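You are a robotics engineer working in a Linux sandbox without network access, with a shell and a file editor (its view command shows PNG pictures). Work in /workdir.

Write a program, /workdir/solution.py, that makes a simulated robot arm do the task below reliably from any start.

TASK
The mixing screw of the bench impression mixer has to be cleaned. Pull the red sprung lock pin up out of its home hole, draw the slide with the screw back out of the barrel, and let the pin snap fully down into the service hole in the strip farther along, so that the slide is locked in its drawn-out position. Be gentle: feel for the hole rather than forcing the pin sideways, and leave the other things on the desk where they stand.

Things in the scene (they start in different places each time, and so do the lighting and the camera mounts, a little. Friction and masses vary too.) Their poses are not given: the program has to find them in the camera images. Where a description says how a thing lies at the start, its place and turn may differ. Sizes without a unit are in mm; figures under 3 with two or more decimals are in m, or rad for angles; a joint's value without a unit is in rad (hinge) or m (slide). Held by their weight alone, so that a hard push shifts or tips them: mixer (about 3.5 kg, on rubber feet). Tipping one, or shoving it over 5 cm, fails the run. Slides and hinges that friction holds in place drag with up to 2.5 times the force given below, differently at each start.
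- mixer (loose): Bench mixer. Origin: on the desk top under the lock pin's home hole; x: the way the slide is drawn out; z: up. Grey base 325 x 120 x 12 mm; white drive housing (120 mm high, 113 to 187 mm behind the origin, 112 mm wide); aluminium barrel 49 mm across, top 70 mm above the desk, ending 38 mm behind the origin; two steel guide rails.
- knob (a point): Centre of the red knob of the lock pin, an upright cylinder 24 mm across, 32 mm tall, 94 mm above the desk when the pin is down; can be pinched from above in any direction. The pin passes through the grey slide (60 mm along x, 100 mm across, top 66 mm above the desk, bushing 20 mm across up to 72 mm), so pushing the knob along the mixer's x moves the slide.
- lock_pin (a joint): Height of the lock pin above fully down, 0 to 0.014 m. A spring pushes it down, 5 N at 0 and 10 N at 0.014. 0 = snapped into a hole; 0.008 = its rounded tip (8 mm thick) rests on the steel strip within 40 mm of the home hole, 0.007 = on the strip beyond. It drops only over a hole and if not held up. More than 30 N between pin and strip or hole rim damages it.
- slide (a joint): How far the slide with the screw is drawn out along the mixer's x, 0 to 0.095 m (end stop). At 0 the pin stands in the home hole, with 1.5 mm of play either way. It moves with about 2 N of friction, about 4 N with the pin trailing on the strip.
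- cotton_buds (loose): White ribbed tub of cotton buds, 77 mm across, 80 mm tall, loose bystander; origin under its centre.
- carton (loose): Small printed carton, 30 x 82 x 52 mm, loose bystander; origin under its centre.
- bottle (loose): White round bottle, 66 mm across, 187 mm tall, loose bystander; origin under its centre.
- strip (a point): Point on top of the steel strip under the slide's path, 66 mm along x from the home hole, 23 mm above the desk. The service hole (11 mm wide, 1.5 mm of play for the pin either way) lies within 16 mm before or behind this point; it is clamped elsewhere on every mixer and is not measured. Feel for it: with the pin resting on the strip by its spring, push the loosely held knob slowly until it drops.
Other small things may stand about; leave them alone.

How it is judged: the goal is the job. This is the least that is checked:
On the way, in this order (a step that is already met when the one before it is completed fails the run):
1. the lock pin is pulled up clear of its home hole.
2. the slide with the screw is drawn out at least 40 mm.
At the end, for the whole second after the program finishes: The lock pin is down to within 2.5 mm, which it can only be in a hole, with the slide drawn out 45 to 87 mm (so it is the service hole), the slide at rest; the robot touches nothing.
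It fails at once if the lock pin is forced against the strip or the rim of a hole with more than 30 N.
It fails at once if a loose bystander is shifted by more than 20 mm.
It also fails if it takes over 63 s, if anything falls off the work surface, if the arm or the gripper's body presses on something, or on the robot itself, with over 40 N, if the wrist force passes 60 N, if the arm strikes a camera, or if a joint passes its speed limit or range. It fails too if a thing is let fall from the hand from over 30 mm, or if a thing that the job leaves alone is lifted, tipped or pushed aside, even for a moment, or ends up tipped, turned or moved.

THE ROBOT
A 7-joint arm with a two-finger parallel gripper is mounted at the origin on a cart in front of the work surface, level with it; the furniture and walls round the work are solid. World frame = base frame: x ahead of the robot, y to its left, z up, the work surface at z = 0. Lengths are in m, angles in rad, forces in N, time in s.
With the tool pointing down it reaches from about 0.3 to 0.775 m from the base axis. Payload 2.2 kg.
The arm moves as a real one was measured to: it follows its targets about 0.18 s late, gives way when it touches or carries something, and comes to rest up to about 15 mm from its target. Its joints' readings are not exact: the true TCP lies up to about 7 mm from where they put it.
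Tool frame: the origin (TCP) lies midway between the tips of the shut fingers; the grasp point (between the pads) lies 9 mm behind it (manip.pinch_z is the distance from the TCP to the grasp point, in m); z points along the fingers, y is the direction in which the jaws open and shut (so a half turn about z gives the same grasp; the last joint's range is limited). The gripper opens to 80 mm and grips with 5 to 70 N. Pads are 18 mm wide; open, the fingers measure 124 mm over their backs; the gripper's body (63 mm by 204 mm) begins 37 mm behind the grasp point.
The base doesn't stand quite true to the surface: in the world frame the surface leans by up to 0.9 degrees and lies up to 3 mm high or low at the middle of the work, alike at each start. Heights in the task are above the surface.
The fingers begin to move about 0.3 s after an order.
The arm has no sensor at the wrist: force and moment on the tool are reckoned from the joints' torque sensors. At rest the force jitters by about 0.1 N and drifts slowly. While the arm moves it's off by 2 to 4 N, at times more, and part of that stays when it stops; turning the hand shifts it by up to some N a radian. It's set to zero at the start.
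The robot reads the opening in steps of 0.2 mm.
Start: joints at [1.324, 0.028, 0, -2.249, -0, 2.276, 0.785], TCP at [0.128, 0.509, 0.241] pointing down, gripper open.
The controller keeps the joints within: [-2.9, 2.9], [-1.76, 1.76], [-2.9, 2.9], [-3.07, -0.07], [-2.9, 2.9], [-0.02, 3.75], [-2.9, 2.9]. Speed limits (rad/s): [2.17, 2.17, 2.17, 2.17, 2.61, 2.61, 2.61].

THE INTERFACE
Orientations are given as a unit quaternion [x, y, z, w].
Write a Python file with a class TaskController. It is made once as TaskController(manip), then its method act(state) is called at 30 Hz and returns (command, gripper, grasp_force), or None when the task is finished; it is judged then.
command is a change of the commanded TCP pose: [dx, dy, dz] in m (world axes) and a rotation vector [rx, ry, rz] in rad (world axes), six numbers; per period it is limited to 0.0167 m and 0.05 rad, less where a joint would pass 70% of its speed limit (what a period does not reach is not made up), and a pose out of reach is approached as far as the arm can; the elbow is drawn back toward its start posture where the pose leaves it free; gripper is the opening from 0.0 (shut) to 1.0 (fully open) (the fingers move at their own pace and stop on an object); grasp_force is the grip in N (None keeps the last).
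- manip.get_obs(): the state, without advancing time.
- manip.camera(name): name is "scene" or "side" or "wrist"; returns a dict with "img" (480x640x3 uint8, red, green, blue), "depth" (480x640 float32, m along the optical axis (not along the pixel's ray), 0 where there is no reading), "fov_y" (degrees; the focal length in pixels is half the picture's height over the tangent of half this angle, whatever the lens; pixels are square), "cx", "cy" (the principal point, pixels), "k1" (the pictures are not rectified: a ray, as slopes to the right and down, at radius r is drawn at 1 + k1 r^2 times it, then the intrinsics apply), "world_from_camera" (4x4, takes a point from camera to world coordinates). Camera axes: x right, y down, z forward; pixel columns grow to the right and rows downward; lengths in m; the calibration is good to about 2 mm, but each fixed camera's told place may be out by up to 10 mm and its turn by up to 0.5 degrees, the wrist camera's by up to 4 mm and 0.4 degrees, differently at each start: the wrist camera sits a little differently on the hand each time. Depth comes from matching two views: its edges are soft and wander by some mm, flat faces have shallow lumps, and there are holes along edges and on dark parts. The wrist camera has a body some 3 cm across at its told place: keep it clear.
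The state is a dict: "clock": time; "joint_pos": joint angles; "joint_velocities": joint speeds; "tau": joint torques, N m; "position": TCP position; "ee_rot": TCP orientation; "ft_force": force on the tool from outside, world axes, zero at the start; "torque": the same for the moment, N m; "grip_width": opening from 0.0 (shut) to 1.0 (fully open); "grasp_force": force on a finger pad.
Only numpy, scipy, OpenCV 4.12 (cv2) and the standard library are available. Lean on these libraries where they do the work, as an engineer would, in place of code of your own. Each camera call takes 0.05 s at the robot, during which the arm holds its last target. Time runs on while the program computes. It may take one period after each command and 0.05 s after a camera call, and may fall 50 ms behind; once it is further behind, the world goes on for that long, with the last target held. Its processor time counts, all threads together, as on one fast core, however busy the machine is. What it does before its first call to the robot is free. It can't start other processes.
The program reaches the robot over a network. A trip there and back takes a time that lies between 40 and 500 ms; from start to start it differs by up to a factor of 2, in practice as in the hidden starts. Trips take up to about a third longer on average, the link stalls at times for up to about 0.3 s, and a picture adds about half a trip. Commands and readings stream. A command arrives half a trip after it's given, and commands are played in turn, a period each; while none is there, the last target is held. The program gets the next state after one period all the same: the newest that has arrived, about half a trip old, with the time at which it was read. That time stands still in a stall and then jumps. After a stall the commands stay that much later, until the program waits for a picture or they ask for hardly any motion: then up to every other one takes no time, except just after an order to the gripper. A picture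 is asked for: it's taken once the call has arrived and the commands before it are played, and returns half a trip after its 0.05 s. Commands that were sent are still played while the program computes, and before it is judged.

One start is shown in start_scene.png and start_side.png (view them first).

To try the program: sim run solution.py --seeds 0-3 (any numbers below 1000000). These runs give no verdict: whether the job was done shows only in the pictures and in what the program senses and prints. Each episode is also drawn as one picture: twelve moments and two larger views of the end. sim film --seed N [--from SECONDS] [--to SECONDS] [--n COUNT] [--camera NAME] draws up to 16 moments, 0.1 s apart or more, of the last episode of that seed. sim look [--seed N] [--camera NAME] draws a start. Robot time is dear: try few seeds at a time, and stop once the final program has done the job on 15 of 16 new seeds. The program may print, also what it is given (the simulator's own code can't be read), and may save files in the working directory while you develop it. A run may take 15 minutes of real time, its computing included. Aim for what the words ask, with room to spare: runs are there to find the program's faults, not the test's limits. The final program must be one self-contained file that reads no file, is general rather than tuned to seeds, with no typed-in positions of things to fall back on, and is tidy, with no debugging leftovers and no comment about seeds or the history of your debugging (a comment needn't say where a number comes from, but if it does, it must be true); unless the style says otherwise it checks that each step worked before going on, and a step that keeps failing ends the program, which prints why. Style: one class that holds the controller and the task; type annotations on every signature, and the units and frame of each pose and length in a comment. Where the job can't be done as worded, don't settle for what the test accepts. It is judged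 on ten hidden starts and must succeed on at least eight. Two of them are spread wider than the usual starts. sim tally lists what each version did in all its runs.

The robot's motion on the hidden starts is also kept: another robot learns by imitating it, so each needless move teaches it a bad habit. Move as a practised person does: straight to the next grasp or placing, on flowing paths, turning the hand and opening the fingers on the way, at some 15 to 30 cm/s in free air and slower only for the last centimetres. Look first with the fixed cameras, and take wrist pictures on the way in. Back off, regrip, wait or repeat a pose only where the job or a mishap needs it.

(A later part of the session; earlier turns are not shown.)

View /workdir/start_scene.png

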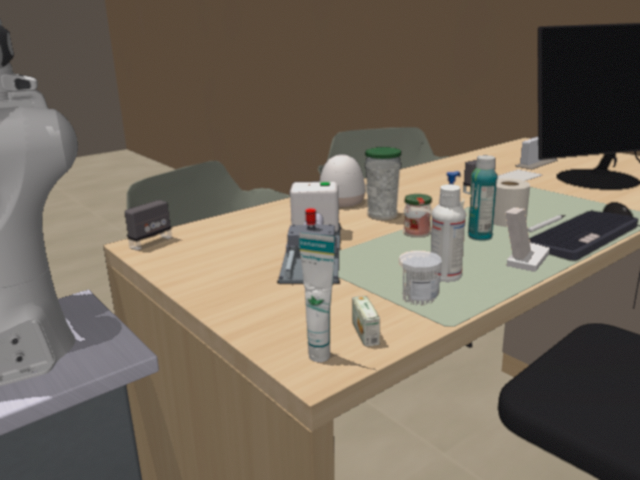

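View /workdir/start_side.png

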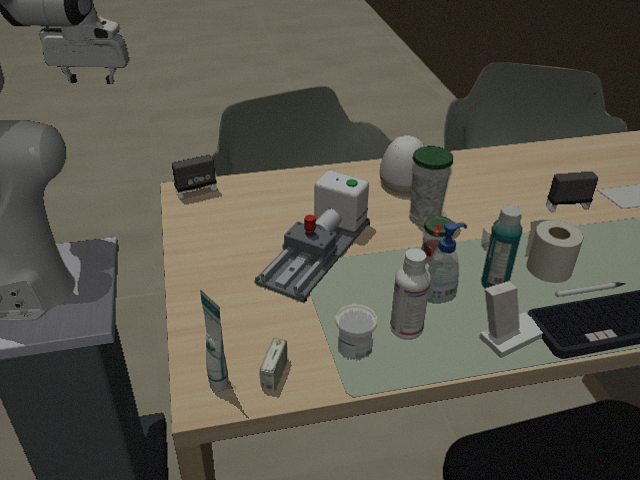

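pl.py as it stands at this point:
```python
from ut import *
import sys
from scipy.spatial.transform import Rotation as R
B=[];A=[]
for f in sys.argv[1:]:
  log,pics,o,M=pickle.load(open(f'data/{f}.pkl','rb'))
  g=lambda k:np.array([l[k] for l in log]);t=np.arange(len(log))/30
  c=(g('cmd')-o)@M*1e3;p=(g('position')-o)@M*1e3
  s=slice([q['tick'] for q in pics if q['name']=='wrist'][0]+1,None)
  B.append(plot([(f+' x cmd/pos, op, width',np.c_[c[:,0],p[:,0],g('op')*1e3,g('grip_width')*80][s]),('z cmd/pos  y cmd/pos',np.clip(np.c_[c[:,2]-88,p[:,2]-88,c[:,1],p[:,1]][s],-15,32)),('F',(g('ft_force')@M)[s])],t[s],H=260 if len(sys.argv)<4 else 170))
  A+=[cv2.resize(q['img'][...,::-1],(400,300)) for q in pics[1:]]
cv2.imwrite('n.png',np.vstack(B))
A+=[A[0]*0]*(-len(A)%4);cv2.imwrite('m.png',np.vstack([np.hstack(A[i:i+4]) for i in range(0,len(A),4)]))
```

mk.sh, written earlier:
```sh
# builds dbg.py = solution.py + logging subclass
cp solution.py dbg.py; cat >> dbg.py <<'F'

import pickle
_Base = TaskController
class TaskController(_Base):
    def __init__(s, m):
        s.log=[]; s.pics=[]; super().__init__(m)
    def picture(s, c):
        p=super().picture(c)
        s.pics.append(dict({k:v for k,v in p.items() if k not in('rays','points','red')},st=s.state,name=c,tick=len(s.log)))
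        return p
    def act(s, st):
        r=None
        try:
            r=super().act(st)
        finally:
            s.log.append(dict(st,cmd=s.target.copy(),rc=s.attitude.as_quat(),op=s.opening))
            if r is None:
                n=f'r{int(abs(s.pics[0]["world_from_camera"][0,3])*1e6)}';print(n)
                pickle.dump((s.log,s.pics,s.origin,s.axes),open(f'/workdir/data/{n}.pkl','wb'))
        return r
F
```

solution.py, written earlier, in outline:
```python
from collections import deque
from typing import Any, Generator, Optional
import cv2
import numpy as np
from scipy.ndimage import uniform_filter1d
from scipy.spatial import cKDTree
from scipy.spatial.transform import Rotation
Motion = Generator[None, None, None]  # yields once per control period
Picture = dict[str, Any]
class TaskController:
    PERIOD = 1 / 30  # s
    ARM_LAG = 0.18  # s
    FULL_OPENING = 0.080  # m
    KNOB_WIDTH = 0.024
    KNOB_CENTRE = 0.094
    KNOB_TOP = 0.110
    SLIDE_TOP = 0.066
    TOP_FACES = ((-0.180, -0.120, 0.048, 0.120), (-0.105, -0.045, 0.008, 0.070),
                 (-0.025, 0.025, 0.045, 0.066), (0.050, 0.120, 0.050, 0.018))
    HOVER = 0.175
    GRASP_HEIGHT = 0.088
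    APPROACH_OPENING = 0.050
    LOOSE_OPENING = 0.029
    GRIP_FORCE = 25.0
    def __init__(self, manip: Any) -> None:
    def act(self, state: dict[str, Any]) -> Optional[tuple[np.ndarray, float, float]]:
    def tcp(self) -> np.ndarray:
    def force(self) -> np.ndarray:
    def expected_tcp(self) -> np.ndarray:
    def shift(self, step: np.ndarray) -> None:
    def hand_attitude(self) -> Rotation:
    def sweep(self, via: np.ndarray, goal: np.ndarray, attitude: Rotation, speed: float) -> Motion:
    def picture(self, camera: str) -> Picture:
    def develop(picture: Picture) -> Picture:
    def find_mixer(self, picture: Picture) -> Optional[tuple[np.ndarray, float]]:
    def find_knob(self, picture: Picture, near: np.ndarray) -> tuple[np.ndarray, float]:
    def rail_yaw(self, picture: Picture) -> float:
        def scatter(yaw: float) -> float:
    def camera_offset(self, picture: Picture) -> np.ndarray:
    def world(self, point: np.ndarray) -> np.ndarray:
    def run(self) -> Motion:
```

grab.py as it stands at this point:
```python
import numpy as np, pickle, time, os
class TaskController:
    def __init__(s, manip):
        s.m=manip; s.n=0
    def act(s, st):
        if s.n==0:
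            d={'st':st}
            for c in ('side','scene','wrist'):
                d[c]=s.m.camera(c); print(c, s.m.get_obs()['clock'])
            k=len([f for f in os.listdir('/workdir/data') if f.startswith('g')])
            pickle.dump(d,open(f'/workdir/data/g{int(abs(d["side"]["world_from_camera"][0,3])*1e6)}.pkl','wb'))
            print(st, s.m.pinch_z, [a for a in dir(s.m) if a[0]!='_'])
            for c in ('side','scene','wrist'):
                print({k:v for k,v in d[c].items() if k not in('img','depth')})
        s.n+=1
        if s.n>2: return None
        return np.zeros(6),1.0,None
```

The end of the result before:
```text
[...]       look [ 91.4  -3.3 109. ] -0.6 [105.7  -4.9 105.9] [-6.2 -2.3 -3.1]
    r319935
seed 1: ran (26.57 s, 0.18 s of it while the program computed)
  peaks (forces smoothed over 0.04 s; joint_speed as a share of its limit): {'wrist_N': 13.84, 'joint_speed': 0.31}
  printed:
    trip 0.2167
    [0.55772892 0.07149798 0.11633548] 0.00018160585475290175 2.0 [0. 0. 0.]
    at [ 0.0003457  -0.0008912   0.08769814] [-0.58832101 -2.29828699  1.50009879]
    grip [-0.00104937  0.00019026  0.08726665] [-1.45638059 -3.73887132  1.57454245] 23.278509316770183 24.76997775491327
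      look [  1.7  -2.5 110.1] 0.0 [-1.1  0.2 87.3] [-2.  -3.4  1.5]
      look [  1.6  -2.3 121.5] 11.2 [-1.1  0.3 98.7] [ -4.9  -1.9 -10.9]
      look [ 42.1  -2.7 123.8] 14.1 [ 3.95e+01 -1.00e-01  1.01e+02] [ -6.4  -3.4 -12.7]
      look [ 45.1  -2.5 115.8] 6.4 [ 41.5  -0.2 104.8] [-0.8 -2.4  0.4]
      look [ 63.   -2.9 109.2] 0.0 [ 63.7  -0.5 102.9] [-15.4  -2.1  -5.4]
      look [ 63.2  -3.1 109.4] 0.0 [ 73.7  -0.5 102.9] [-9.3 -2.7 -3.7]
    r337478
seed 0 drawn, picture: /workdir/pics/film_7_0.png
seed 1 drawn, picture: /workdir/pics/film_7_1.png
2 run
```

```bash
cd /workdir; python3 pl.py r319935 r337478
```

View /workdir/m.png

View /workdir/n.png

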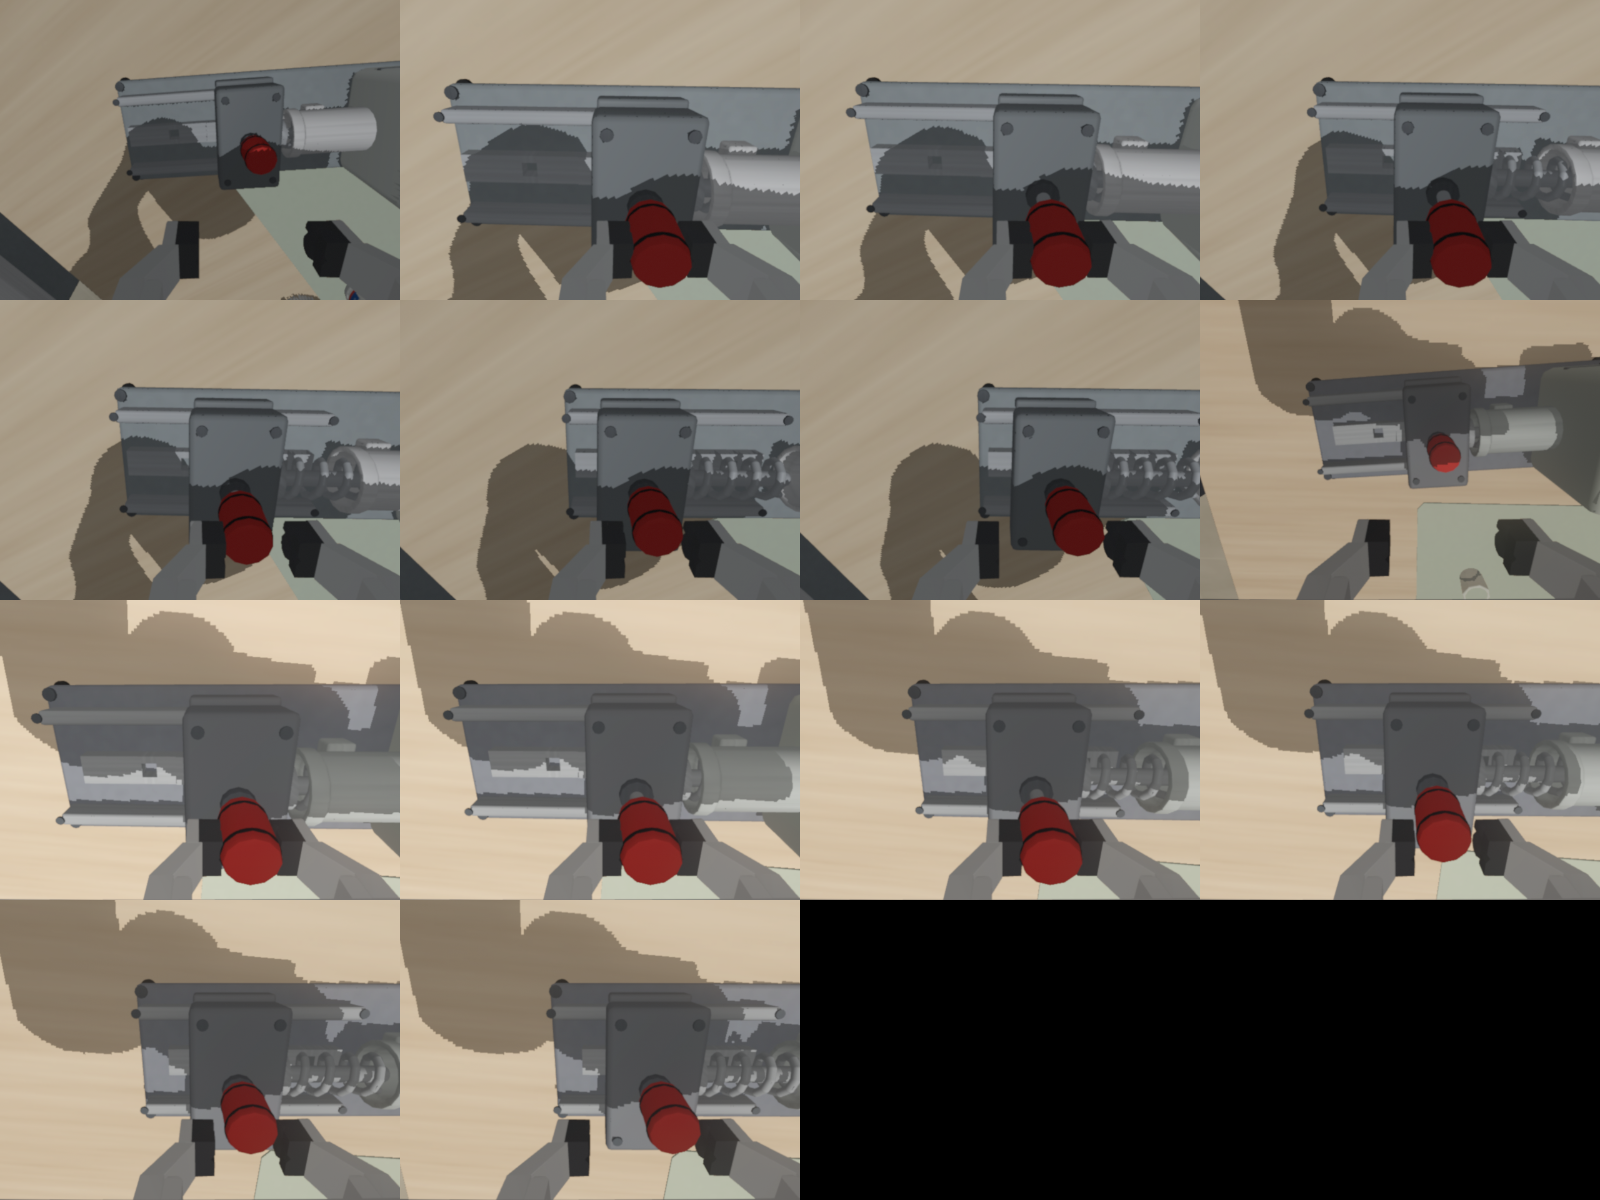

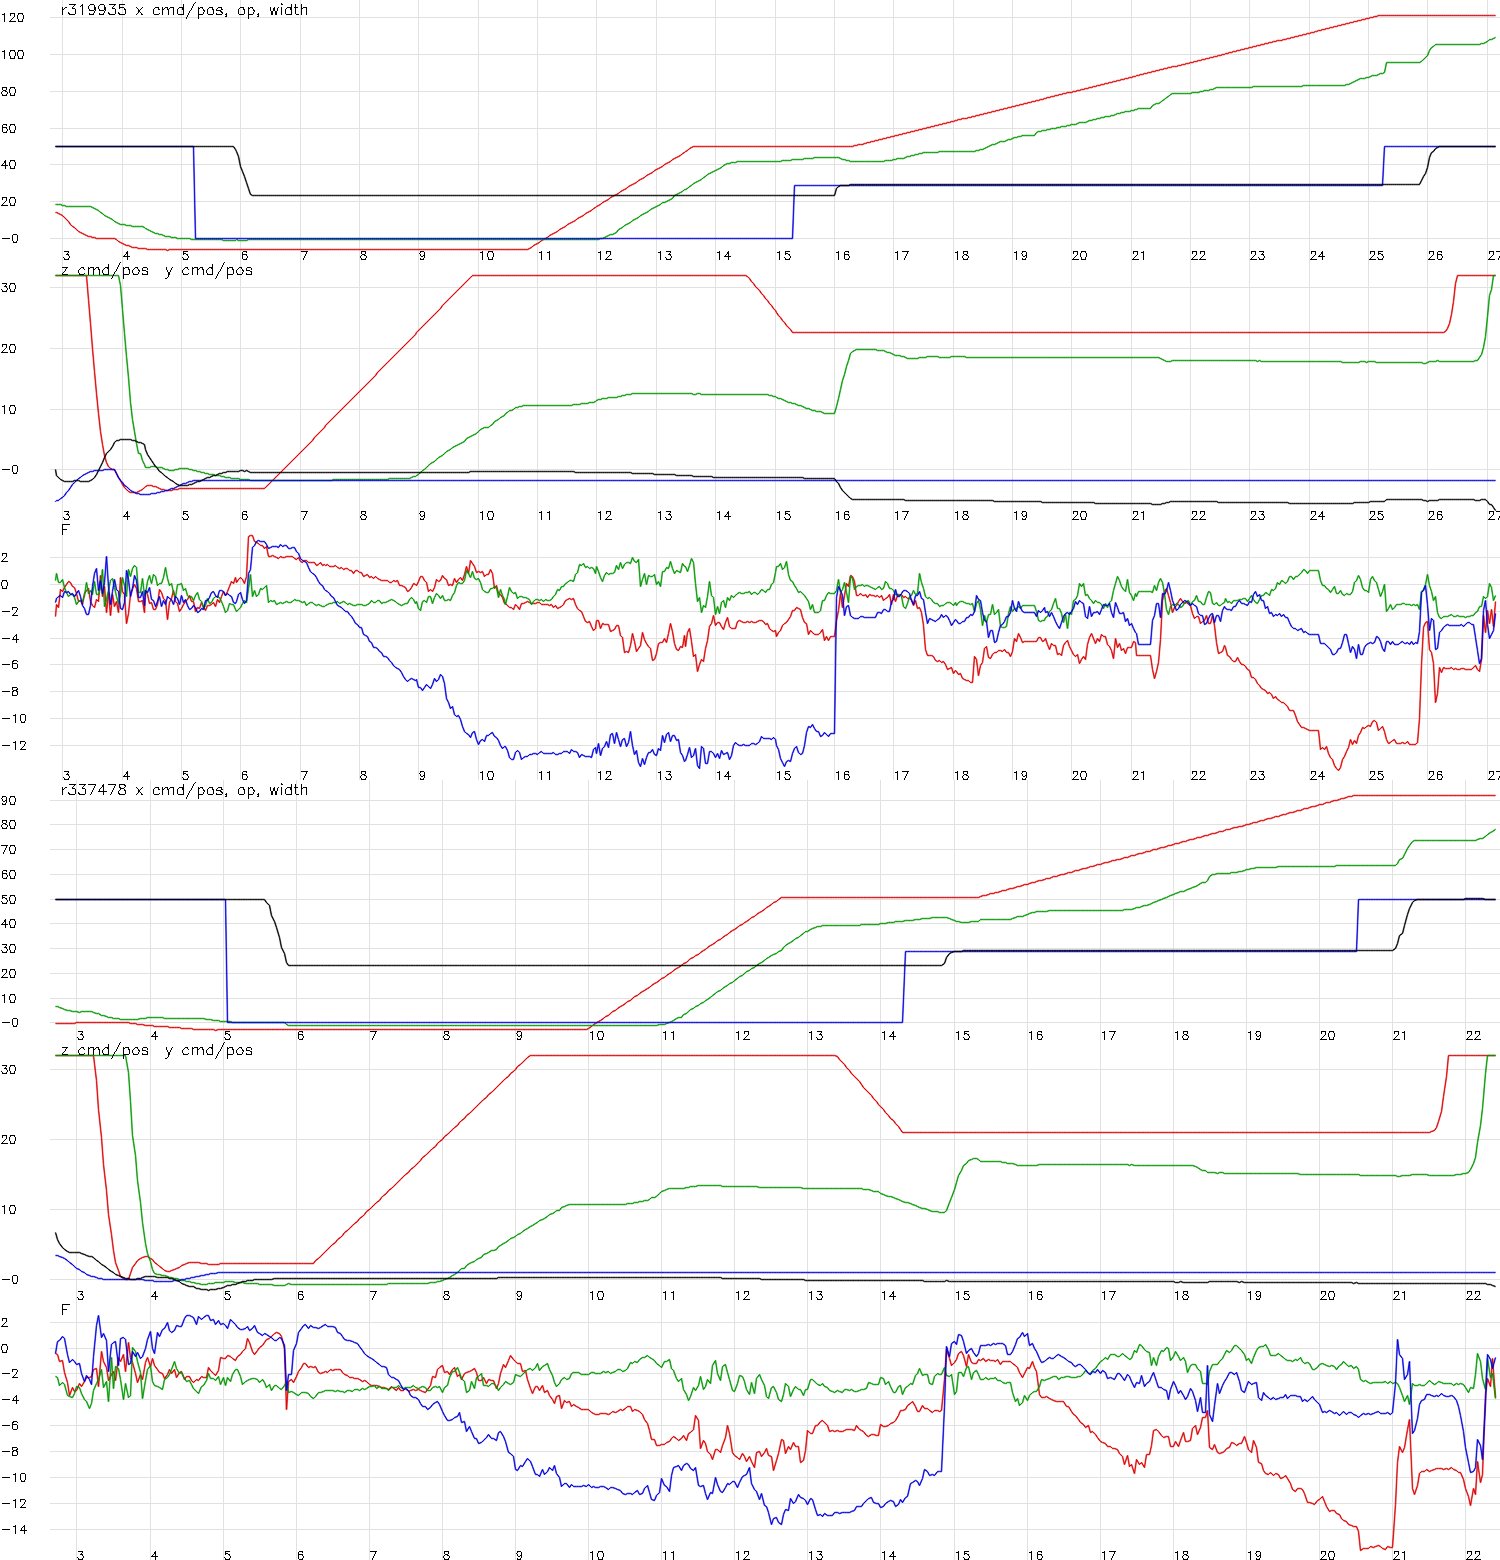

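```bash
cd /workdir; cat > a3.py <<'E'
from solution import *
import pickle
for f in ('r319935','r337478'):
  log,pics,o,M=pickle.load(open(f'data/{f}.pkl','rb'))
  for q in pics[1:4]:
    st=q['st'];T=Rotation.from_quat(st['ee_rot']).as_matrix()
    print(st['clock'],log[q['tick']]['clock'],log[q['tick']+1]['clock'],(q['world_from_camera'][:3,3]-st['position'])@T*1e3,st['grip_width'])
    p=TaskController.develop(q)
    x,y,z=((p['points'].reshape(-1,3)-st['position'])@T).T;half=st['grip_width']*.04
    pads = (abs(x) < 0.015) & (abs(z + 0.011) < 0.014) & (abs(abs(y) - half) < 0.008);print((pads&(y<0)).sum(),(pads&(y>0)).sum())
E
python3 a3.py
```

```text
3.75 3.2417 3.825 [  67.33674577  -28.68353408 -107.02321377] 0.6243975155279502
194 1282
7.9083 7.4167 7.9417 [ 71.33231935 -23.24717244 -92.20901173] 0.2909813664596273
6266 5578
12.775 12.3333 12.8083 [ 71.32773338 -23.23238332 -92.22266323] 0.2909813664596273
6220 5402
3.2583 2.9417 3.35 [  73.13103583  -27.73887861 -103.78898652] 0.6243975155279502
181 2389
7.2417 6.8917 7.2583 [ 71.34922106 -23.23215442 -92.20012673] 0.2909813664596273
7106 5901
11.3 10.975 11.3333 [ 71.32941613 -23.22932168 -92.22428894] 0.2909813664596273
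7026 5888
```

```bash
cd /workdir; cat > solution.py <<'E'
"""Unlock the slide of the bench mixer, draw it out and lock it in the service hole.

Lengths are in m, angles in rad, forces in N and times in s. "World" is the robot's base frame.
The "mixer frame" has its origin on the desk under the home hole, x along the draw and z up.
"""
from collections import deque
from typing import Any, Iterator, Optional

import cv2
import numpy as np
from numpy.typing import ArrayLike
from scipy.ndimage import uniform_filter1d
from scipy.spatial import cKDTree
from scipy.spatial.transform import Rotation

Motion = Iterator[None]  # yields once per control period
Picture = dict[str, Any]


class TaskController:
    """Pinches the knob, lifts it, draws the slide and feels for the hole with loosened fingers.

    The jaws open along the draw, so that one pad can push the knob while the pin is free to drop.
    The arm is soft and its readings come late: loads are fed forward, and feedback allows for the
    commands that are still under way.
    """

    # The robot.
    PERIOD = 1 / 30  # s
    DELAY = 16  # periods from a command to the reading of its effect
    FULL_OPENING = 0.080  # m
    PAD_HALF_WIDTH = 0.009  # m
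    CAMERA_PLACE = np.array([0.0713, -0.0232, -0.0922])  # wrist camera as told (m, tool frame)
    CAMERA_TURN = Rotation.from_euler("zy", [np.pi / 2, -0.3355])  # likewise (rad, tool frame)

    # The mixer (m, mixer frame, with the pin down in the home hole).
    KNOB_WIDTH = 0.024
    KNOB_CENTRE = 0.094
    KNOB_TOP = 0.110
    SLIDE_TOP = 0.066
    RAIL_END = np.array([0.128, 0.040, 0.028])  # front end of a rail's top; its twin is at -y
    # Top faces of housing, barrel, slide and rail bed: x from, x to, half width, z.
    TOP_FACES = ((-0.180, -0.120, 0.048, 0.120), (-0.105, -0.045, 0.008, 0.070),
                 (-0.025, 0.025, 0.045, 0.066), (0.050, 0.120, 0.050, 0.018))
    HOLE_ZONE = (0.046, 0.086)  # slide travel that brackets the service hole
    PIN_DOWN = 0.002  # pin height below which it is in a hole

    # The plan. Heights are those of the TCP (m, mixer frame); openings are pad to pad (m).
    HOVER_HEIGHT = 0.175
    GRASP_HEIGHT = 0.088
    LEAVE_HEIGHT = 0.160
    CLEAR_OPENING = 0.056
    LOOSE_OPENING = 0.029
    GRIP_FORCE = 25.0  # N
    LIFT = 0.0115  # m: pin height for drawing, between the strip and the pin's stop
    LIFT_LEAD = 0.021  # m by which the target must lead the TCP to bear the pin's spring
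    DRAW_LEAD = 0.012  # m by which it must lead to overcome the friction of arm and slide
    TRAVEL_SPEED = 0.28  # m/s
    DRAW_SPEED = 0.030  # m/s
    FEEL_SPEED = 0.010  # m/s
    FORCE_LIMIT = 16.0  # N, sideways on the knob
    TRIES = 3

    def __init__(self, manip: Any) -> None:
        self.manip = manip
        self.state = manip.get_obs()
        self.target = np.array(self.state["position"])  # commanded TCP (m, world)
        self.attitude = Rotation.from_quat(self.state["ee_rot"])  # commanded tool turn (world)
        self.opening = self.FULL_OPENING  # commanded gap between the pads (m)
        self.under_way = deque([np.zeros(3)], maxlen=self.DELAY)  # motion per period (m, world)
        self.origin = np.zeros(3)  # the mixer frame's origin (m, world)
        self.axes = np.eye(3)  # the mixer frame's axes, as columns (world)
        self.held = np.zeros(3)  # TCP on gripping the knob at home (m, mixer frame)
        self.script = self.run()

    def act(self, state: dict[str, Any]) -> Optional[tuple[np.ndarray, float, float]]:
        """Plays one period of the script; returns the change of pose (m and rad, world axes)."""
        self.state = state
        target, attitude = self.target, self.attitude
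        self.under_way.append(np.zeros(3))
        try:
            next(self.script)
        except StopIteration:
            return None
        command = np.r_[self.target - target, (self.attitude * attitude.inv()).as_rotvec()]
        return command, self.opening / self.FULL_OPENING, self.GRIP_FORCE

    # ------------------------------------------------------------------ the task

    def run(self) -> Motion:
        """The whole job. A step that cannot be done raises RuntimeError with the reason."""
        try:
            self.locate_mixer()
            yield from self.take_knob()
            yield from self.lift_pin()
            yield from self.draw_slide()
            yield from self.lock_slide()
        except RuntimeError as reason:
            print(f"Giving up: {reason}.")
            if self.tcp()[2] > self.LEAVE_HEIGHT:
                return
            yield from self.let_go()
            yield from self.wait(0.5)
        yield from self.leave()

    def locate_mixer(self) -> None:
        """Sets the mixer frame roughly, from the first fixed camera that shows the mixer."""
        for camera in ("side", "scene") * self.TRIES:
            found = self.find_mixer(self.picture(camera))
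            if found is not None:
                self.origin, yaw = found
                self.axes = Rotation.from_euler("z", yaw).as_matrix()
                return
        raise RuntimeError("neither fixed camera shows the mixer")

    def take_knob(self) -> Motion:
        """Comes in over the knob, corrects the mixer frame by the wrist camera and pinches."""
        for _ in range(self.TRIES):
            self.opening = self.CLEAR_OPENING
            hover = self.origin + [0, 0, self.HOVER_HEIGHT]
            via = np.r_[hover[:2], self.target[2]]
            yield from self.sweep(via, hover, self.hand_attitude(), self.TRAVEL_SPEED)
            try:
                self.refine_mixer(self.picture("wrist"))
                yield from self.descend()
                yield from self.pinch()
                return
            except RuntimeError as reason:
                print(f"No grasp: {reason}.")
                yield from self.let_go()
                yield from self.wait(0.5)
        raise RuntimeError("the knob could not be grasped")

    def descend(self) -> Motion:
        """Lowers the open fingers round the knob, centring them on the way."""
        goal = np.array([0, 0, self.GRASP_HEIGHT])  # TCP (m, mixer frame)
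        below = np.r_[self.target[:2], self.origin[2] + self.GRASP_HEIGHT]  # m, world
        free = self.force()
        for _ in self.sweep(self.target, below, self.hand_attitude(), 0.12):
            self.steer(goal, (4, 4, 0))
            yield
        for period in range(self.periods(3.0)):
            if self.force()[2] - free[2] > 8.0:
                raise RuntimeError("the fingers ran into something")
            if np.all(abs(goal - self.tcp()) < (0.005, 0.0025, 0.006)):
                return
            self.steer(goal, (4, 4, 4 if period > self.DELAY else 0))
            yield
        raise RuntimeError("the hand does not settle round the knob")

    def pinch(self) -> Motion:
        """Shuts the fingers and checks that they hold the knob."""
        self.opening = 0.0
        for _ in range(self.periods(2.0)):
            yield
            on_knob = abs(self.gap() - self.KNOB_WIDTH) < 0.003
            if on_knob and self.state["grasp_force"] > 0.6 * self.GRIP_FORCE:
                self.held = self.tcp()
                return
        raise RuntimeError("the fingers did not shut on the knob")

    def lift_pin(self) -> Motion:
        """Pulls the knob up until the pin's tip is above the strip."""
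        ramp = self.periods(0.5)
        for period in range(self.periods(4.0)):
            self.check_grip()
            if period < ramp:
                self.lean((0, 0, self.LIFT_LEAD / ramp))
            elif self.tcp()[2] - self.held[2] > 0.009:
                return
            elif self.force()[2] < -20.0:
                break
            self.steer(self.held + (0, 0, self.LIFT), (0, 0, 4))
            yield
        raise RuntimeError("the pin does not come up out of its home hole")

    def draw_slide(self) -> Motion:
        """Draws the slide; past the home hole sets the pin on the strip and loosens the grip."""
        ramp = self.periods(0.3)
        for period in range(self.periods(4.0)):
            self.check_grip()
            if self.tcp()[0] - self.held[0] > 0.008:
                break
            if period < ramp:
                self.lean((self.DRAW_LEAD / ramp, 0, 0))
            self.move((self.draw_speed() * self.PERIOD, 0, 0))
            self.steer(self.held + (0, 0, self.LIFT), (0, 0, 2))
            yield
        else:
            raise RuntimeError("the slide does not move")
        ramp = self.periods(0.5)
        drop = self.held[2] + 0.005 - self.aim()[2]  # m, of the target
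        for _ in range(ramp):
            self.move((self.draw_speed() * self.PERIOD, 0, 0))
            self.lean((0, 0, drop / ramp))
            yield
        self.opening = self.LOOSE_OPENING

    def draw_speed(self) -> float:
        """Speed along the draw (m/s), easing to the feeling speed before the hole can come."""
        to_go = self.held[0] + self.HOLE_ZONE[0] - self.expected_tcp()[0]  # m
        return float(np.clip(2.0 * to_go, self.FEEL_SPEED, self.DRAW_SPEED))

    def lock_slide(self) -> Motion:
        """Feels for the hole until a picture shows the pin down in it; turns back at the end."""
        direction, least_lead = 1, 0.0
        for _ in range(2 * self.TRIES):
            self.opening = self.LOOSE_OPENING
            yield from self.feel(direction, least_lead)
            least_lead = direction * (self.aim()[0] - self.tcp()[0])
            yield from self.let_go()
            height, travel = self.read_lock()
            report = f"pin {height * 1e3:.1f} mm up, slide {travel * 1e3:.1f} mm out"
            if height < self.PIN_DOWN:
                if travel < 0.040:
                    raise RuntimeError(f"the pin is in its home hole ({report})")
                print(f"Locked: {report}.")
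                return
            print(f"Not locked yet: {report}.")
            if travel > self.HOLE_ZONE[1] - 0.003:
                direction = -1
            elif travel < self.HOLE_ZONE[0] + 0.003:
                direction = 1
        raise RuntimeError("the pin did not drop into the service hole")

    def feel(self, direction: int, least_lead: float) -> Motion:
        """Pushes the loose knob along +x or -x until it sticks or has crossed the hole's zone.

        The arm is so soft that a caught pin stops the hand well before the force has grown.
        A stop counts only while the target leads the TCP by least_lead (m) or more.
        """
        slack = direction * (self.LOOSE_OPENING - self.KNOB_WIDTH) / 2  # knob behind the TCP (m)
        first, last = self.HOLE_ZONE[::direction]
        window = 0.4  # s
        clocks, travels = [], []
        for _ in range(self.periods(12.0)):
            clock, travel = self.state["clock"], self.tcp()[0] - self.held[0] - slack
            clocks.append(clock)
            travels.append(travel)
            progress = direction * (travel - np.interp(clock - window, clocks, travels))
            stuck = (clock - clocks[0] > window and progress < 0.25 * self.FEEL_SPEED * window
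                     and direction * (travel - first) > 0
                     and direction * (self.aim()[0] - self.tcp()[0]) >= least_lead)
            if stuck or direction * (travel - last) > 0 or abs(self.force()[0]) > self.FORCE_LIMIT:
                return
            self.move((direction * self.draw_speed() * self.PERIOD, 0, 0))
            if abs(self.expected_tcp()[1] - self.held[1]) > 0.002:
                self.steer(self.held, (0, 1.5, 0))
            yield

    def read_lock(self) -> tuple[float, float]:
        """The pin's height and the slide's travel (m), by the wrist camera."""
        for _ in range(self.TRIES):
            picture = self.picture("wrist")
            try:
                top, height = self.find_knob(picture, self.state["position"] + (0, 0, 0.02))
                return height, self.slide_travel(picture, top - (0, 0, self.KNOB_TOP + height))
            except RuntimeError as reason:
                print(f"Looking again: {reason}.")
        raise RuntimeError("the lock cannot be checked")

    def check_grip(self) -> None:
        """Raises if the knob has left the fingers or is being forced sideways."""
        if self.gap() < self.KNOB_WIDTH - 0.005:
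            raise RuntimeError("the knob slipped out of the fingers")
        if np.linalg.norm(self.force()[:2]) > self.FORCE_LIMIT:
            raise RuntimeError("the knob resists sideways")

    def let_go(self) -> Motion:
        """Opens the fingers and takes the load off the hand, so that it stays where it is."""
        self.opening = self.CLEAR_OPENING
        ramp, lead = self.periods(0.15), self.aim() - self.tcp()
        for _ in range(ramp):
            self.lean(-lead / ramp)
            yield

    def leave(self) -> Motion:
        """Rises clear of the knob."""
        above = np.r_[self.target[:2], self.origin[2] + self.LEAVE_HEIGHT]  # m, world
        yield from self.sweep(self.target, above, self.attitude, 0.18)
        for _ in range(self.periods(2.0)):
            if self.tcp()[2] > self.KNOB_TOP + 0.025:
                return
            yield
        print("The hand did not rise clear of the knob.")

    # ------------------------------------------------------------------ motion

    def periods(self, duration: float) -> int:
        """The number of control periods in duration (s)."""
        return round(duration / self.PERIOD)

    def gap(self) -> float:
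        """Measured gap between the pads (m)."""
        return self.state["grip_width"] * self.FULL_OPENING

    def force(self) -> np.ndarray:
        """Measured force on the tool (N, mixer frame)."""
        return self.state["ft_force"] @ self.axes

    def aim(self) -> np.ndarray:
        """Commanded TCP (m, mixer frame)."""
        return (self.target - self.origin) @ self.axes

    def tcp(self) -> np.ndarray:
        """Measured TCP (m, mixer frame)."""
        return (self.state["position"] - self.origin) @ self.axes

    def expected_tcp(self) -> np.ndarray:
        """Measured TCP plus the motion that does not show in it yet (m, mixer frame)."""
        return self.tcp() + sum(self.under_way) @ self.axes

    def lean(self, step: ArrayLike) -> None:
        """Shifts the target by step (m, mixer frame) to change the load, expecting no motion."""
        self.target = self.target + self.axes @ step

    def move(self, step: ArrayLike) -> None:
        """Shifts the target by step (m, mixer frame), expecting the hand to follow."""
        self.lean(step)
        self.under_way[-1] += self.axes @ step

    def steer(self, goal: np.ndarray, gains: ArrayLike) -> None:
        """One period of feedback toward goal (m, mixer frame), with a gain (1/s) for each axis."""
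        self.move(np.clip((goal - self.expected_tcp()) * gains, -0.1, 0.1) * self.PERIOD)

    def wait(self, duration: float) -> Motion:
        """Holds the target for duration (s)."""
        for _ in range(self.periods(duration)):
            yield

    def sweep(self, via: np.ndarray, goal: np.ndarray, attitude: Rotation, speed: float) -> Motion:
        """Curves toward via and on to goal (m, world) at speed (m/s), turning to attitude."""
        u = np.linspace(0, 1, 100)[:, None]
        path = (1 - u) ** 2 * self.target + 2 * u * (1 - u) * via + u ** 2 * goal
        arc = np.r_[0, np.cumsum(np.linalg.norm(np.diff(path, axis=0), axis=1))]
        start, turn = self.attitude, (attitude * self.attitude.inv()).as_rotvec()
        cruise = max(arc[-1] / speed, np.linalg.norm(turn) / 0.8, 0.2)  # s
        pace = np.convolve(np.ones(self.periods(cruise)), np.hanning(15)[1:-1])
        shares = np.r_[0, np.cumsum(pace) / pace.sum()]
        points = np.column_stack([np.interp(shares * arc[-1], arc, column) for column in path.T])
        for share, step in zip(shares[1:], np.diff(points, axis=0)):
            self.move(step @ self.axes)
            self.attitude = Rotation.from_rotvec(share * turn) * start
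            yield

    def hand_attitude(self) -> Rotation:
        """Tool pointing down with its jaws along the mixer's x, by the shorter turn (world)."""
        jaws, down = self.axes[:, 0], -self.axes[:, 2]
        if jaws @ self.attitude.apply([0, 1, 0]) < 0:
            jaws = -jaws
        return Rotation.from_matrix(np.column_stack([np.cross(jaws, down), jaws, down]))

    # ------------------------------------------------------------------ vision

    def picture(self, camera: str) -> Picture:
        """Takes a picture and catches up with the time that this took."""
        picture, asked = self.manip.camera(camera), self.state["clock"]
        self.state = self.manip.get_obs()
        self.under_way.extend(np.zeros((self.periods(self.state["clock"] - asked), 3)))
        return self.develop(picture)

    @staticmethod
    def develop(picture: Picture) -> Picture:
        """Adds each pixel's ray and point (m, world; NaN without depth) and the mask of red."""
        depth, pose = picture["depth"], picture["world_from_camera"]
        focal = depth.shape[0] / 2 / np.tan(np.radians(picture["fov_y"]) / 2)
        rows, cols = np.indices(depth.shape, dtype=np.float32)
        x, y = (cols - picture["cx"]) / focal, (rows - picture["cy"]) / focal
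        stretch = 1 + picture["k1"] * (x * x + y * y)
        rays = np.dstack([x / stretch, y / stretch, np.ones_like(x)]) @ pose[:3, :3].T
        points = pose[:3, 3] + rays * np.where(depth > 0, depth, np.nan)[..., None]
        hsv = cv2.cvtColor(cv2.blur(picture["img"], (3, 3)), cv2.COLOR_RGB2HSV)
        hue, saturation, value = cv2.split(hsv)
        red = ((hue < 9) | (hue > 170)) & (saturation > 130) & (value > 20)
        return dict(picture, rays=rays, points=points, red=red)

    def find_mixer(self, picture: Picture) -> Optional[tuple[np.ndarray, float]]:
        """The mixer's origin (m, world) and yaw (rad): the red spot its shape fits best round."""
        eye = picture["world_from_camera"][:3, 3]
        points = picture["points"].reshape(-1, 3)[::2]
        points = points[(np.hypot(points[:, 0], points[:, 1]) < 1.0) & (abs(points[:, 2]) < 0.15)]
        desk = np.median(points[abs(points[:, 2]) < 0.03, 2])
        tree = cKDTree(points[points[:, 2] > desk + 0.006])
        model = np.array([(x, y, z) for x0, x1, half, z in self.TOP_FACES
                          for x in np.arange(x0, x1 + 0.001, 0.01)
                          for y in np.arange(-half, half + 0.001, 0.016)])
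        yaws = np.radians(np.arange(0, 360, 3))
        turned = model @ Rotation.from_euler("z", -yaws[:, None]).as_matrix()
        _, _, stats, centres = cv2.connectedComponentsWithStats(picture["red"].astype(np.uint8))
        best, best_score = None, 0.45
        for area, (col, row) in zip(stats[1:, cv2.CC_STAT_AREA], centres[1:]):
            ray = picture["rays"][round(row), round(col)]
            origin = eye + ray * (desk + self.KNOB_CENTRE - eye[2]) / ray[2]
            origin[2] = desk
            if area < 20 or not 0.25 < np.hypot(*origin[:2]) < 0.85:
                continue
            gaps, _ = tree.query(turned + origin, distance_upper_bound=0.010)
            scores = uniform_filter1d(np.isfinite(gaps).mean(axis=1), 5, mode="wrap")
            if scores.max() > best_score:
                best, best_score = (origin, yaws[scores.argmax()]), scores.max()
        return best

    def refine_mixer(self, picture: Picture) -> None:
        """Corrects the mixer frame by a wrist picture from above the knob."""
        top, _ = self.find_knob(picture, self.origin + (0, 0, self.KNOB_TOP))
        origin = top - (0, 0, self.KNOB_TOP)
        self.axes = self.axes @ Rotation.from_euler("z", self.rail_yaw(picture, origin)).as_matrix()
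        self.origin = origin - self.camera_offset(picture)

    def find_knob(self, picture: Picture, near: np.ndarray) -> tuple[np.ndarray, float]:
        """The middle of the top of the knob by near (both m, world), and the pin's height (m)."""
        points = picture["points"]
        knob = points[picture["red"] & (np.linalg.norm(points - near, axis=2) < 0.06)]
        if len(knob) < 200:
            raise RuntimeError("the wrist camera does not see the knob")
        face = knob[abs(knob[:, 2] - np.percentile(knob[:, 2], 80)) < 0.0015]
        top = np.r_[face[:, :2].mean(axis=0), np.median(face[:, 2])]
        x, y, z = ((points.reshape(-1, 3) - top) @ self.axes).T
        slide = z[(abs(x) < 0.022) & (abs(y) < 0.042) & (np.hypot(x, y) > 0.018)
                  & (z < -0.038) & (z > -0.064)]
        if len(slide) < 200:
            raise RuntimeError("the wrist camera does not see the slide")
        return top, -np.median(slide) - (self.KNOB_TOP - self.SLIDE_TOP)

    def rail_yaw(self, picture: Picture, foot: np.ndarray) -> float:
        """Yaw (rad, mixer frame) along which the rail bed keeps its cross-section.

        foot is the point of the desk under the knob (m, world).
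        """
        x, y, z = ((picture["points"][::2, ::2].reshape(-1, 3) - foot) @ self.axes).T
        bed = (x > 0.041) & (x < 0.115) & (abs(y) < 0.075) & (z < 0.045)
        if bed.sum() < 500:
            raise RuntimeError("the wrist camera does not see the rails")
        x, y, z = x[bed], y[bed], z[bed]

        def scatter(yaw: float) -> float:
            across = y * np.cos(yaw) - x * np.sin(yaw)
            _, lane = np.unique(np.round(across / 0.001), return_inverse=True)
            return np.var(z - (np.bincount(lane, z) / np.bincount(lane))[lane])

        return min(np.radians(np.arange(-20, 20.1, 0.5)), key=scatter)

    def slide_travel(self, picture: Picture, foot: np.ndarray) -> float:
        """The slide's travel (m), from how far the rails reach beyond the knob.

        foot is the point of the desk under the knob (m, world).
        """
        x, y, z = ((picture["points"].reshape(-1, 3) - foot) @ self.axes).T
        end, side, height = self.RAIL_END
        rails = x[(x > 0.03) & (x < end + 0.01) & (abs(abs(y) - side) < 0.006)
                  & (abs(z - height) < 0.005)]
        if len(rails) < 50:
            raise RuntimeError("the wrist camera does not see the rails' ends")
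        return end - np.percentile(rails, 99)

    def camera_offset(self, picture: Picture) -> np.ndarray:
        """How far the wrist camera misplaces the pads across the tool's axis (m, world)."""
        pose = picture["world_from_camera"]
        tool = pose[:3, :3] @ self.CAMERA_TURN.inv().as_matrix()
        x, y, z = ((picture["points"].reshape(-1, 3) - pose[:3, 3]) @ tool + self.CAMERA_PLACE).T
        pads = (abs(x) < 0.015) & (abs(z + 0.011) < 0.014) & (abs(abs(y) - self.gap() / 2) < 0.008)
        left, right = y[pads & (y < 0)], y[pads & (y > 0)]
        if min(len(left), len(right)) < 200:
            raise RuntimeError("the wrist camera does not see the pads")
        return tool @ [np.percentile(x[pads], 97) - self.PAD_HALF_WIDTH,
                       (np.percentile(left, 97) + np.percentile(right, 3)) / 2, 0]
E
cat > a3.py <<'E'
from solution import *
import pickle
class M_:
    def get_obs(s): return pics[0]['st']
print(TaskController.CAMERA_TURN.as_matrix().round(4))
for f in ('r319935','r337478'):
  log,pics,o,M=pickle.load(open(f'data/{f}.pkl','rb'))
  c=TaskController(M_());c.origin=o;c.axes=M
  for i,q in enumerate(pics[1:]):
    c.state=q['st'];p=c.develop(q)
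    top,h=c.find_knob(p,o+[0,0,.11] if i==0 else c.state['position']+[0,0,.02])
    print(((top-o)@M*1e3).round(1),round(h*1e3,1),round(c.slide_travel(p,top-[0,0,.11+h])*1e3,1),(c.camera_offset(p)@M*1e3).round(1))
E
python3 a3.py
```

```text
[[ 0.     -0.9442 -0.3292]
 [ 1.      0.     -0.    ]
 [ 0.     -0.3292  0.9442]]
[  0.   0. 110.] -0.4 -0.2 [-1.   1.2  0. ]
[ -1.7  -1.6 109.1] -0.6 -3.7 [ 0.  -1.3  0. ]
[ -1.9  -1.5 121.4] 11.2 -3.2 [ 0.  -1.4 -0. ]
[ 40.4  -2.5 123.2] 13.3 37.8 [ 0.  -1.4 -0. ]
[ 42.9  -2.5 115.4] 5.7 40.0 [-0.1  1.1 -0. ]
[ 89.5  -3.1 108.9] -0.7 74.6 [ 2.8  1.1 -0. ]
[ 91.4  -3.2 109. ] -0.6 74.7 [ 3.1  1.1 -0. ]
[  0.   0. 110.] 0.2 -2.4 [2.5 0.9 0. ]
[  1.7  -2.5 110.1] 0.0 -1.7 [-0. -3.  0.]
[  1.6  -2.3 121.5] 11.2 -1.7 [-0.  -3.1  0. ]
[ 42.1  -2.7 123.8] 14.1 38.5 [-0.  -3.1  0. ]
[ 45.1  -2.5 115.8] 6.4 41.6 [-2.4 -1.7  0. ]
[ 63.   -2.9 109.2] 0.0 59.0 [-0.3  0.5  0. ]
[ 63.2  -3.1 109.4] 0.0 59.0 [ 4.8  0.9 -0.1]
```

```bash
cd /workdir; sed -i 's/np.array(\[0.128, 0.040/np.array([0.130, 0.040/' solution.py
python3 - <<'E'
s=open('mk.sh').read()
s=s.replace("    def act(s, st):","""    def read_lock(s):
        h,t=super().read_lock();p=s.develop(s.pics[-1]);top,_=s.find_knob(p,s.state['position']+(0,0,.02));k=(top-s.top0)@s.axes
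        print('  t %.1f knob'%s.state['clock'],(k*1e3).round(1),'mixer shift %.1f'%((k[0]-t)*1e3-s.t0),'tcp',(s.tcp()*1e3).round(1),'held',(s.held*1e3).round(1));return h,t
    def refine_mixer(s,p):
        o,a=s.origin,s.axes;super().refine_mixer(p);s.top0,h=s.find_knob(p,o+(0,0,.11));s.t0=-1e3*s.slide_travel(p,s.top0-(0,0,.11))
        print('  t %.1f origin'%s.state['clock'],s.origin.round(3),'yaw %.0f'%np.degrees(np.arctan2(s.axes[1,0],s.axes[0,0])),'coarse err',((o-s.origin)*1e3).round(0),'%.1f'%np.degrees((a.T@s.axes)[1,0]),'cam',(s.camera_offset(p)*1e3).round(1),'h0 %.1f t0 %.1f'%(h*1e3,s.t0))
    def act(s, st):""")
open('mk.sh','w').write(s)
E
sh mk.sh; sim run dbg.py --seeds 0-3
```

```text
seed 0: ran (17.01 s, 0.17 s of it while the program computed)
  peaks (forces smoothed over 0.04 s; joint_speed as a share of its limit): {'wrist_N': 10.97, 'joint_speed': 0.27}
  printed:
      t 3.8 origin [0.597 0.023 0.008] yaw 150 coarse err [-9. 10. -9.] 3.5 cam [ 0.5 -1.7  0. ] h0 -0.4 t0 -1.7
      t 14.4 knob [78.5 -3.9 -1.1] mixer shift 3.8 tcp [80.8 -4.3 91.2] held [-1.1 -3.9 89.1]
    Locked: pin -0.7 mm up, slide 76.4 mm out.
    r319935
seed 1: ran (14.57 s, 0.27 s of it while the program computed)
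  peaks (forces smoothed over 0.04 s; joint_speed as a share of its limit): {'wrist_N': 11.81, 'joint_speed': 0.31}
  printed:
      t 3.3 origin [0.56  0.073 0.006] yaw -174 coarse err [-2. -5. -6.] 2.5 cam [-2.5 -1.1  0. ] h0 0.1 t0 0.8
      t 12.1 knob [63.1 -4.  -0.7] mixer shift 2.1 tcp [65.3 -2.6 91.8] held [-0.7 -1.8 88.7]
    Locked: pin -0.0 mm up, slide 60.2 mm out.
    r337478
seed 2: ran (16.47 s, 0.35 s of it while the program computed)
  peaks (forces smoothed over 0.04 s; joint_speed as a share of its limit): {'wrist_N': 11.3, 'joint_speed': 0.28}
  printed:
      t 3.8 origin [ 0.597 -0.053  0.006] yaw 172 coarse err [ 3. 15. -1.] 4.5 cam [-0.2 -2.4  0. ] h0 -0.0 t0 -0.8
      t 13.9 knob [72.  -3.9 -1.4] mixer shift 2.9 tcp [74.2 -2.9 89.4] held [-0.8 -2.2 86.5]
    Locked: pin -0.3 mm up, slide 69.9 mm out.
    r343690
seed 3: ran (14.25 s, 0.25 s of it while the program computed)
  peaks (forces smoothed over 0.04 s; joint_speed as a share of its limit): {'wrist_N': 12.41, 'joint_speed': 0.29}
  printed:
      t 3.3 origin [0.514 0.062 0.007] yaw 170 coarse err [  3.   5. -15.] 2.5 cam [ 0.5  0.8 -0. ] h0 -0.1 t0 -0.3
      t 11.6 knob [56.6 -2.9 -0.5] mixer shift 3.4 tcp [58.6 -3.  90. ] held [-0.4 -1.9 86.6]
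    Locked: pin -0.2 mm up, slide 53.6 mm out.
    r319353
seed 0 drawn, picture: /workdir/pics/film_11_0.png
seed 1 drawn, picture: /workdir/pics/film_11_1.png
seed 2 drawn, picture: /workdir/pics/film_11_2.png
seed 3 drawn, picture: /workdir/pics/film_11_3.png
4 run
```

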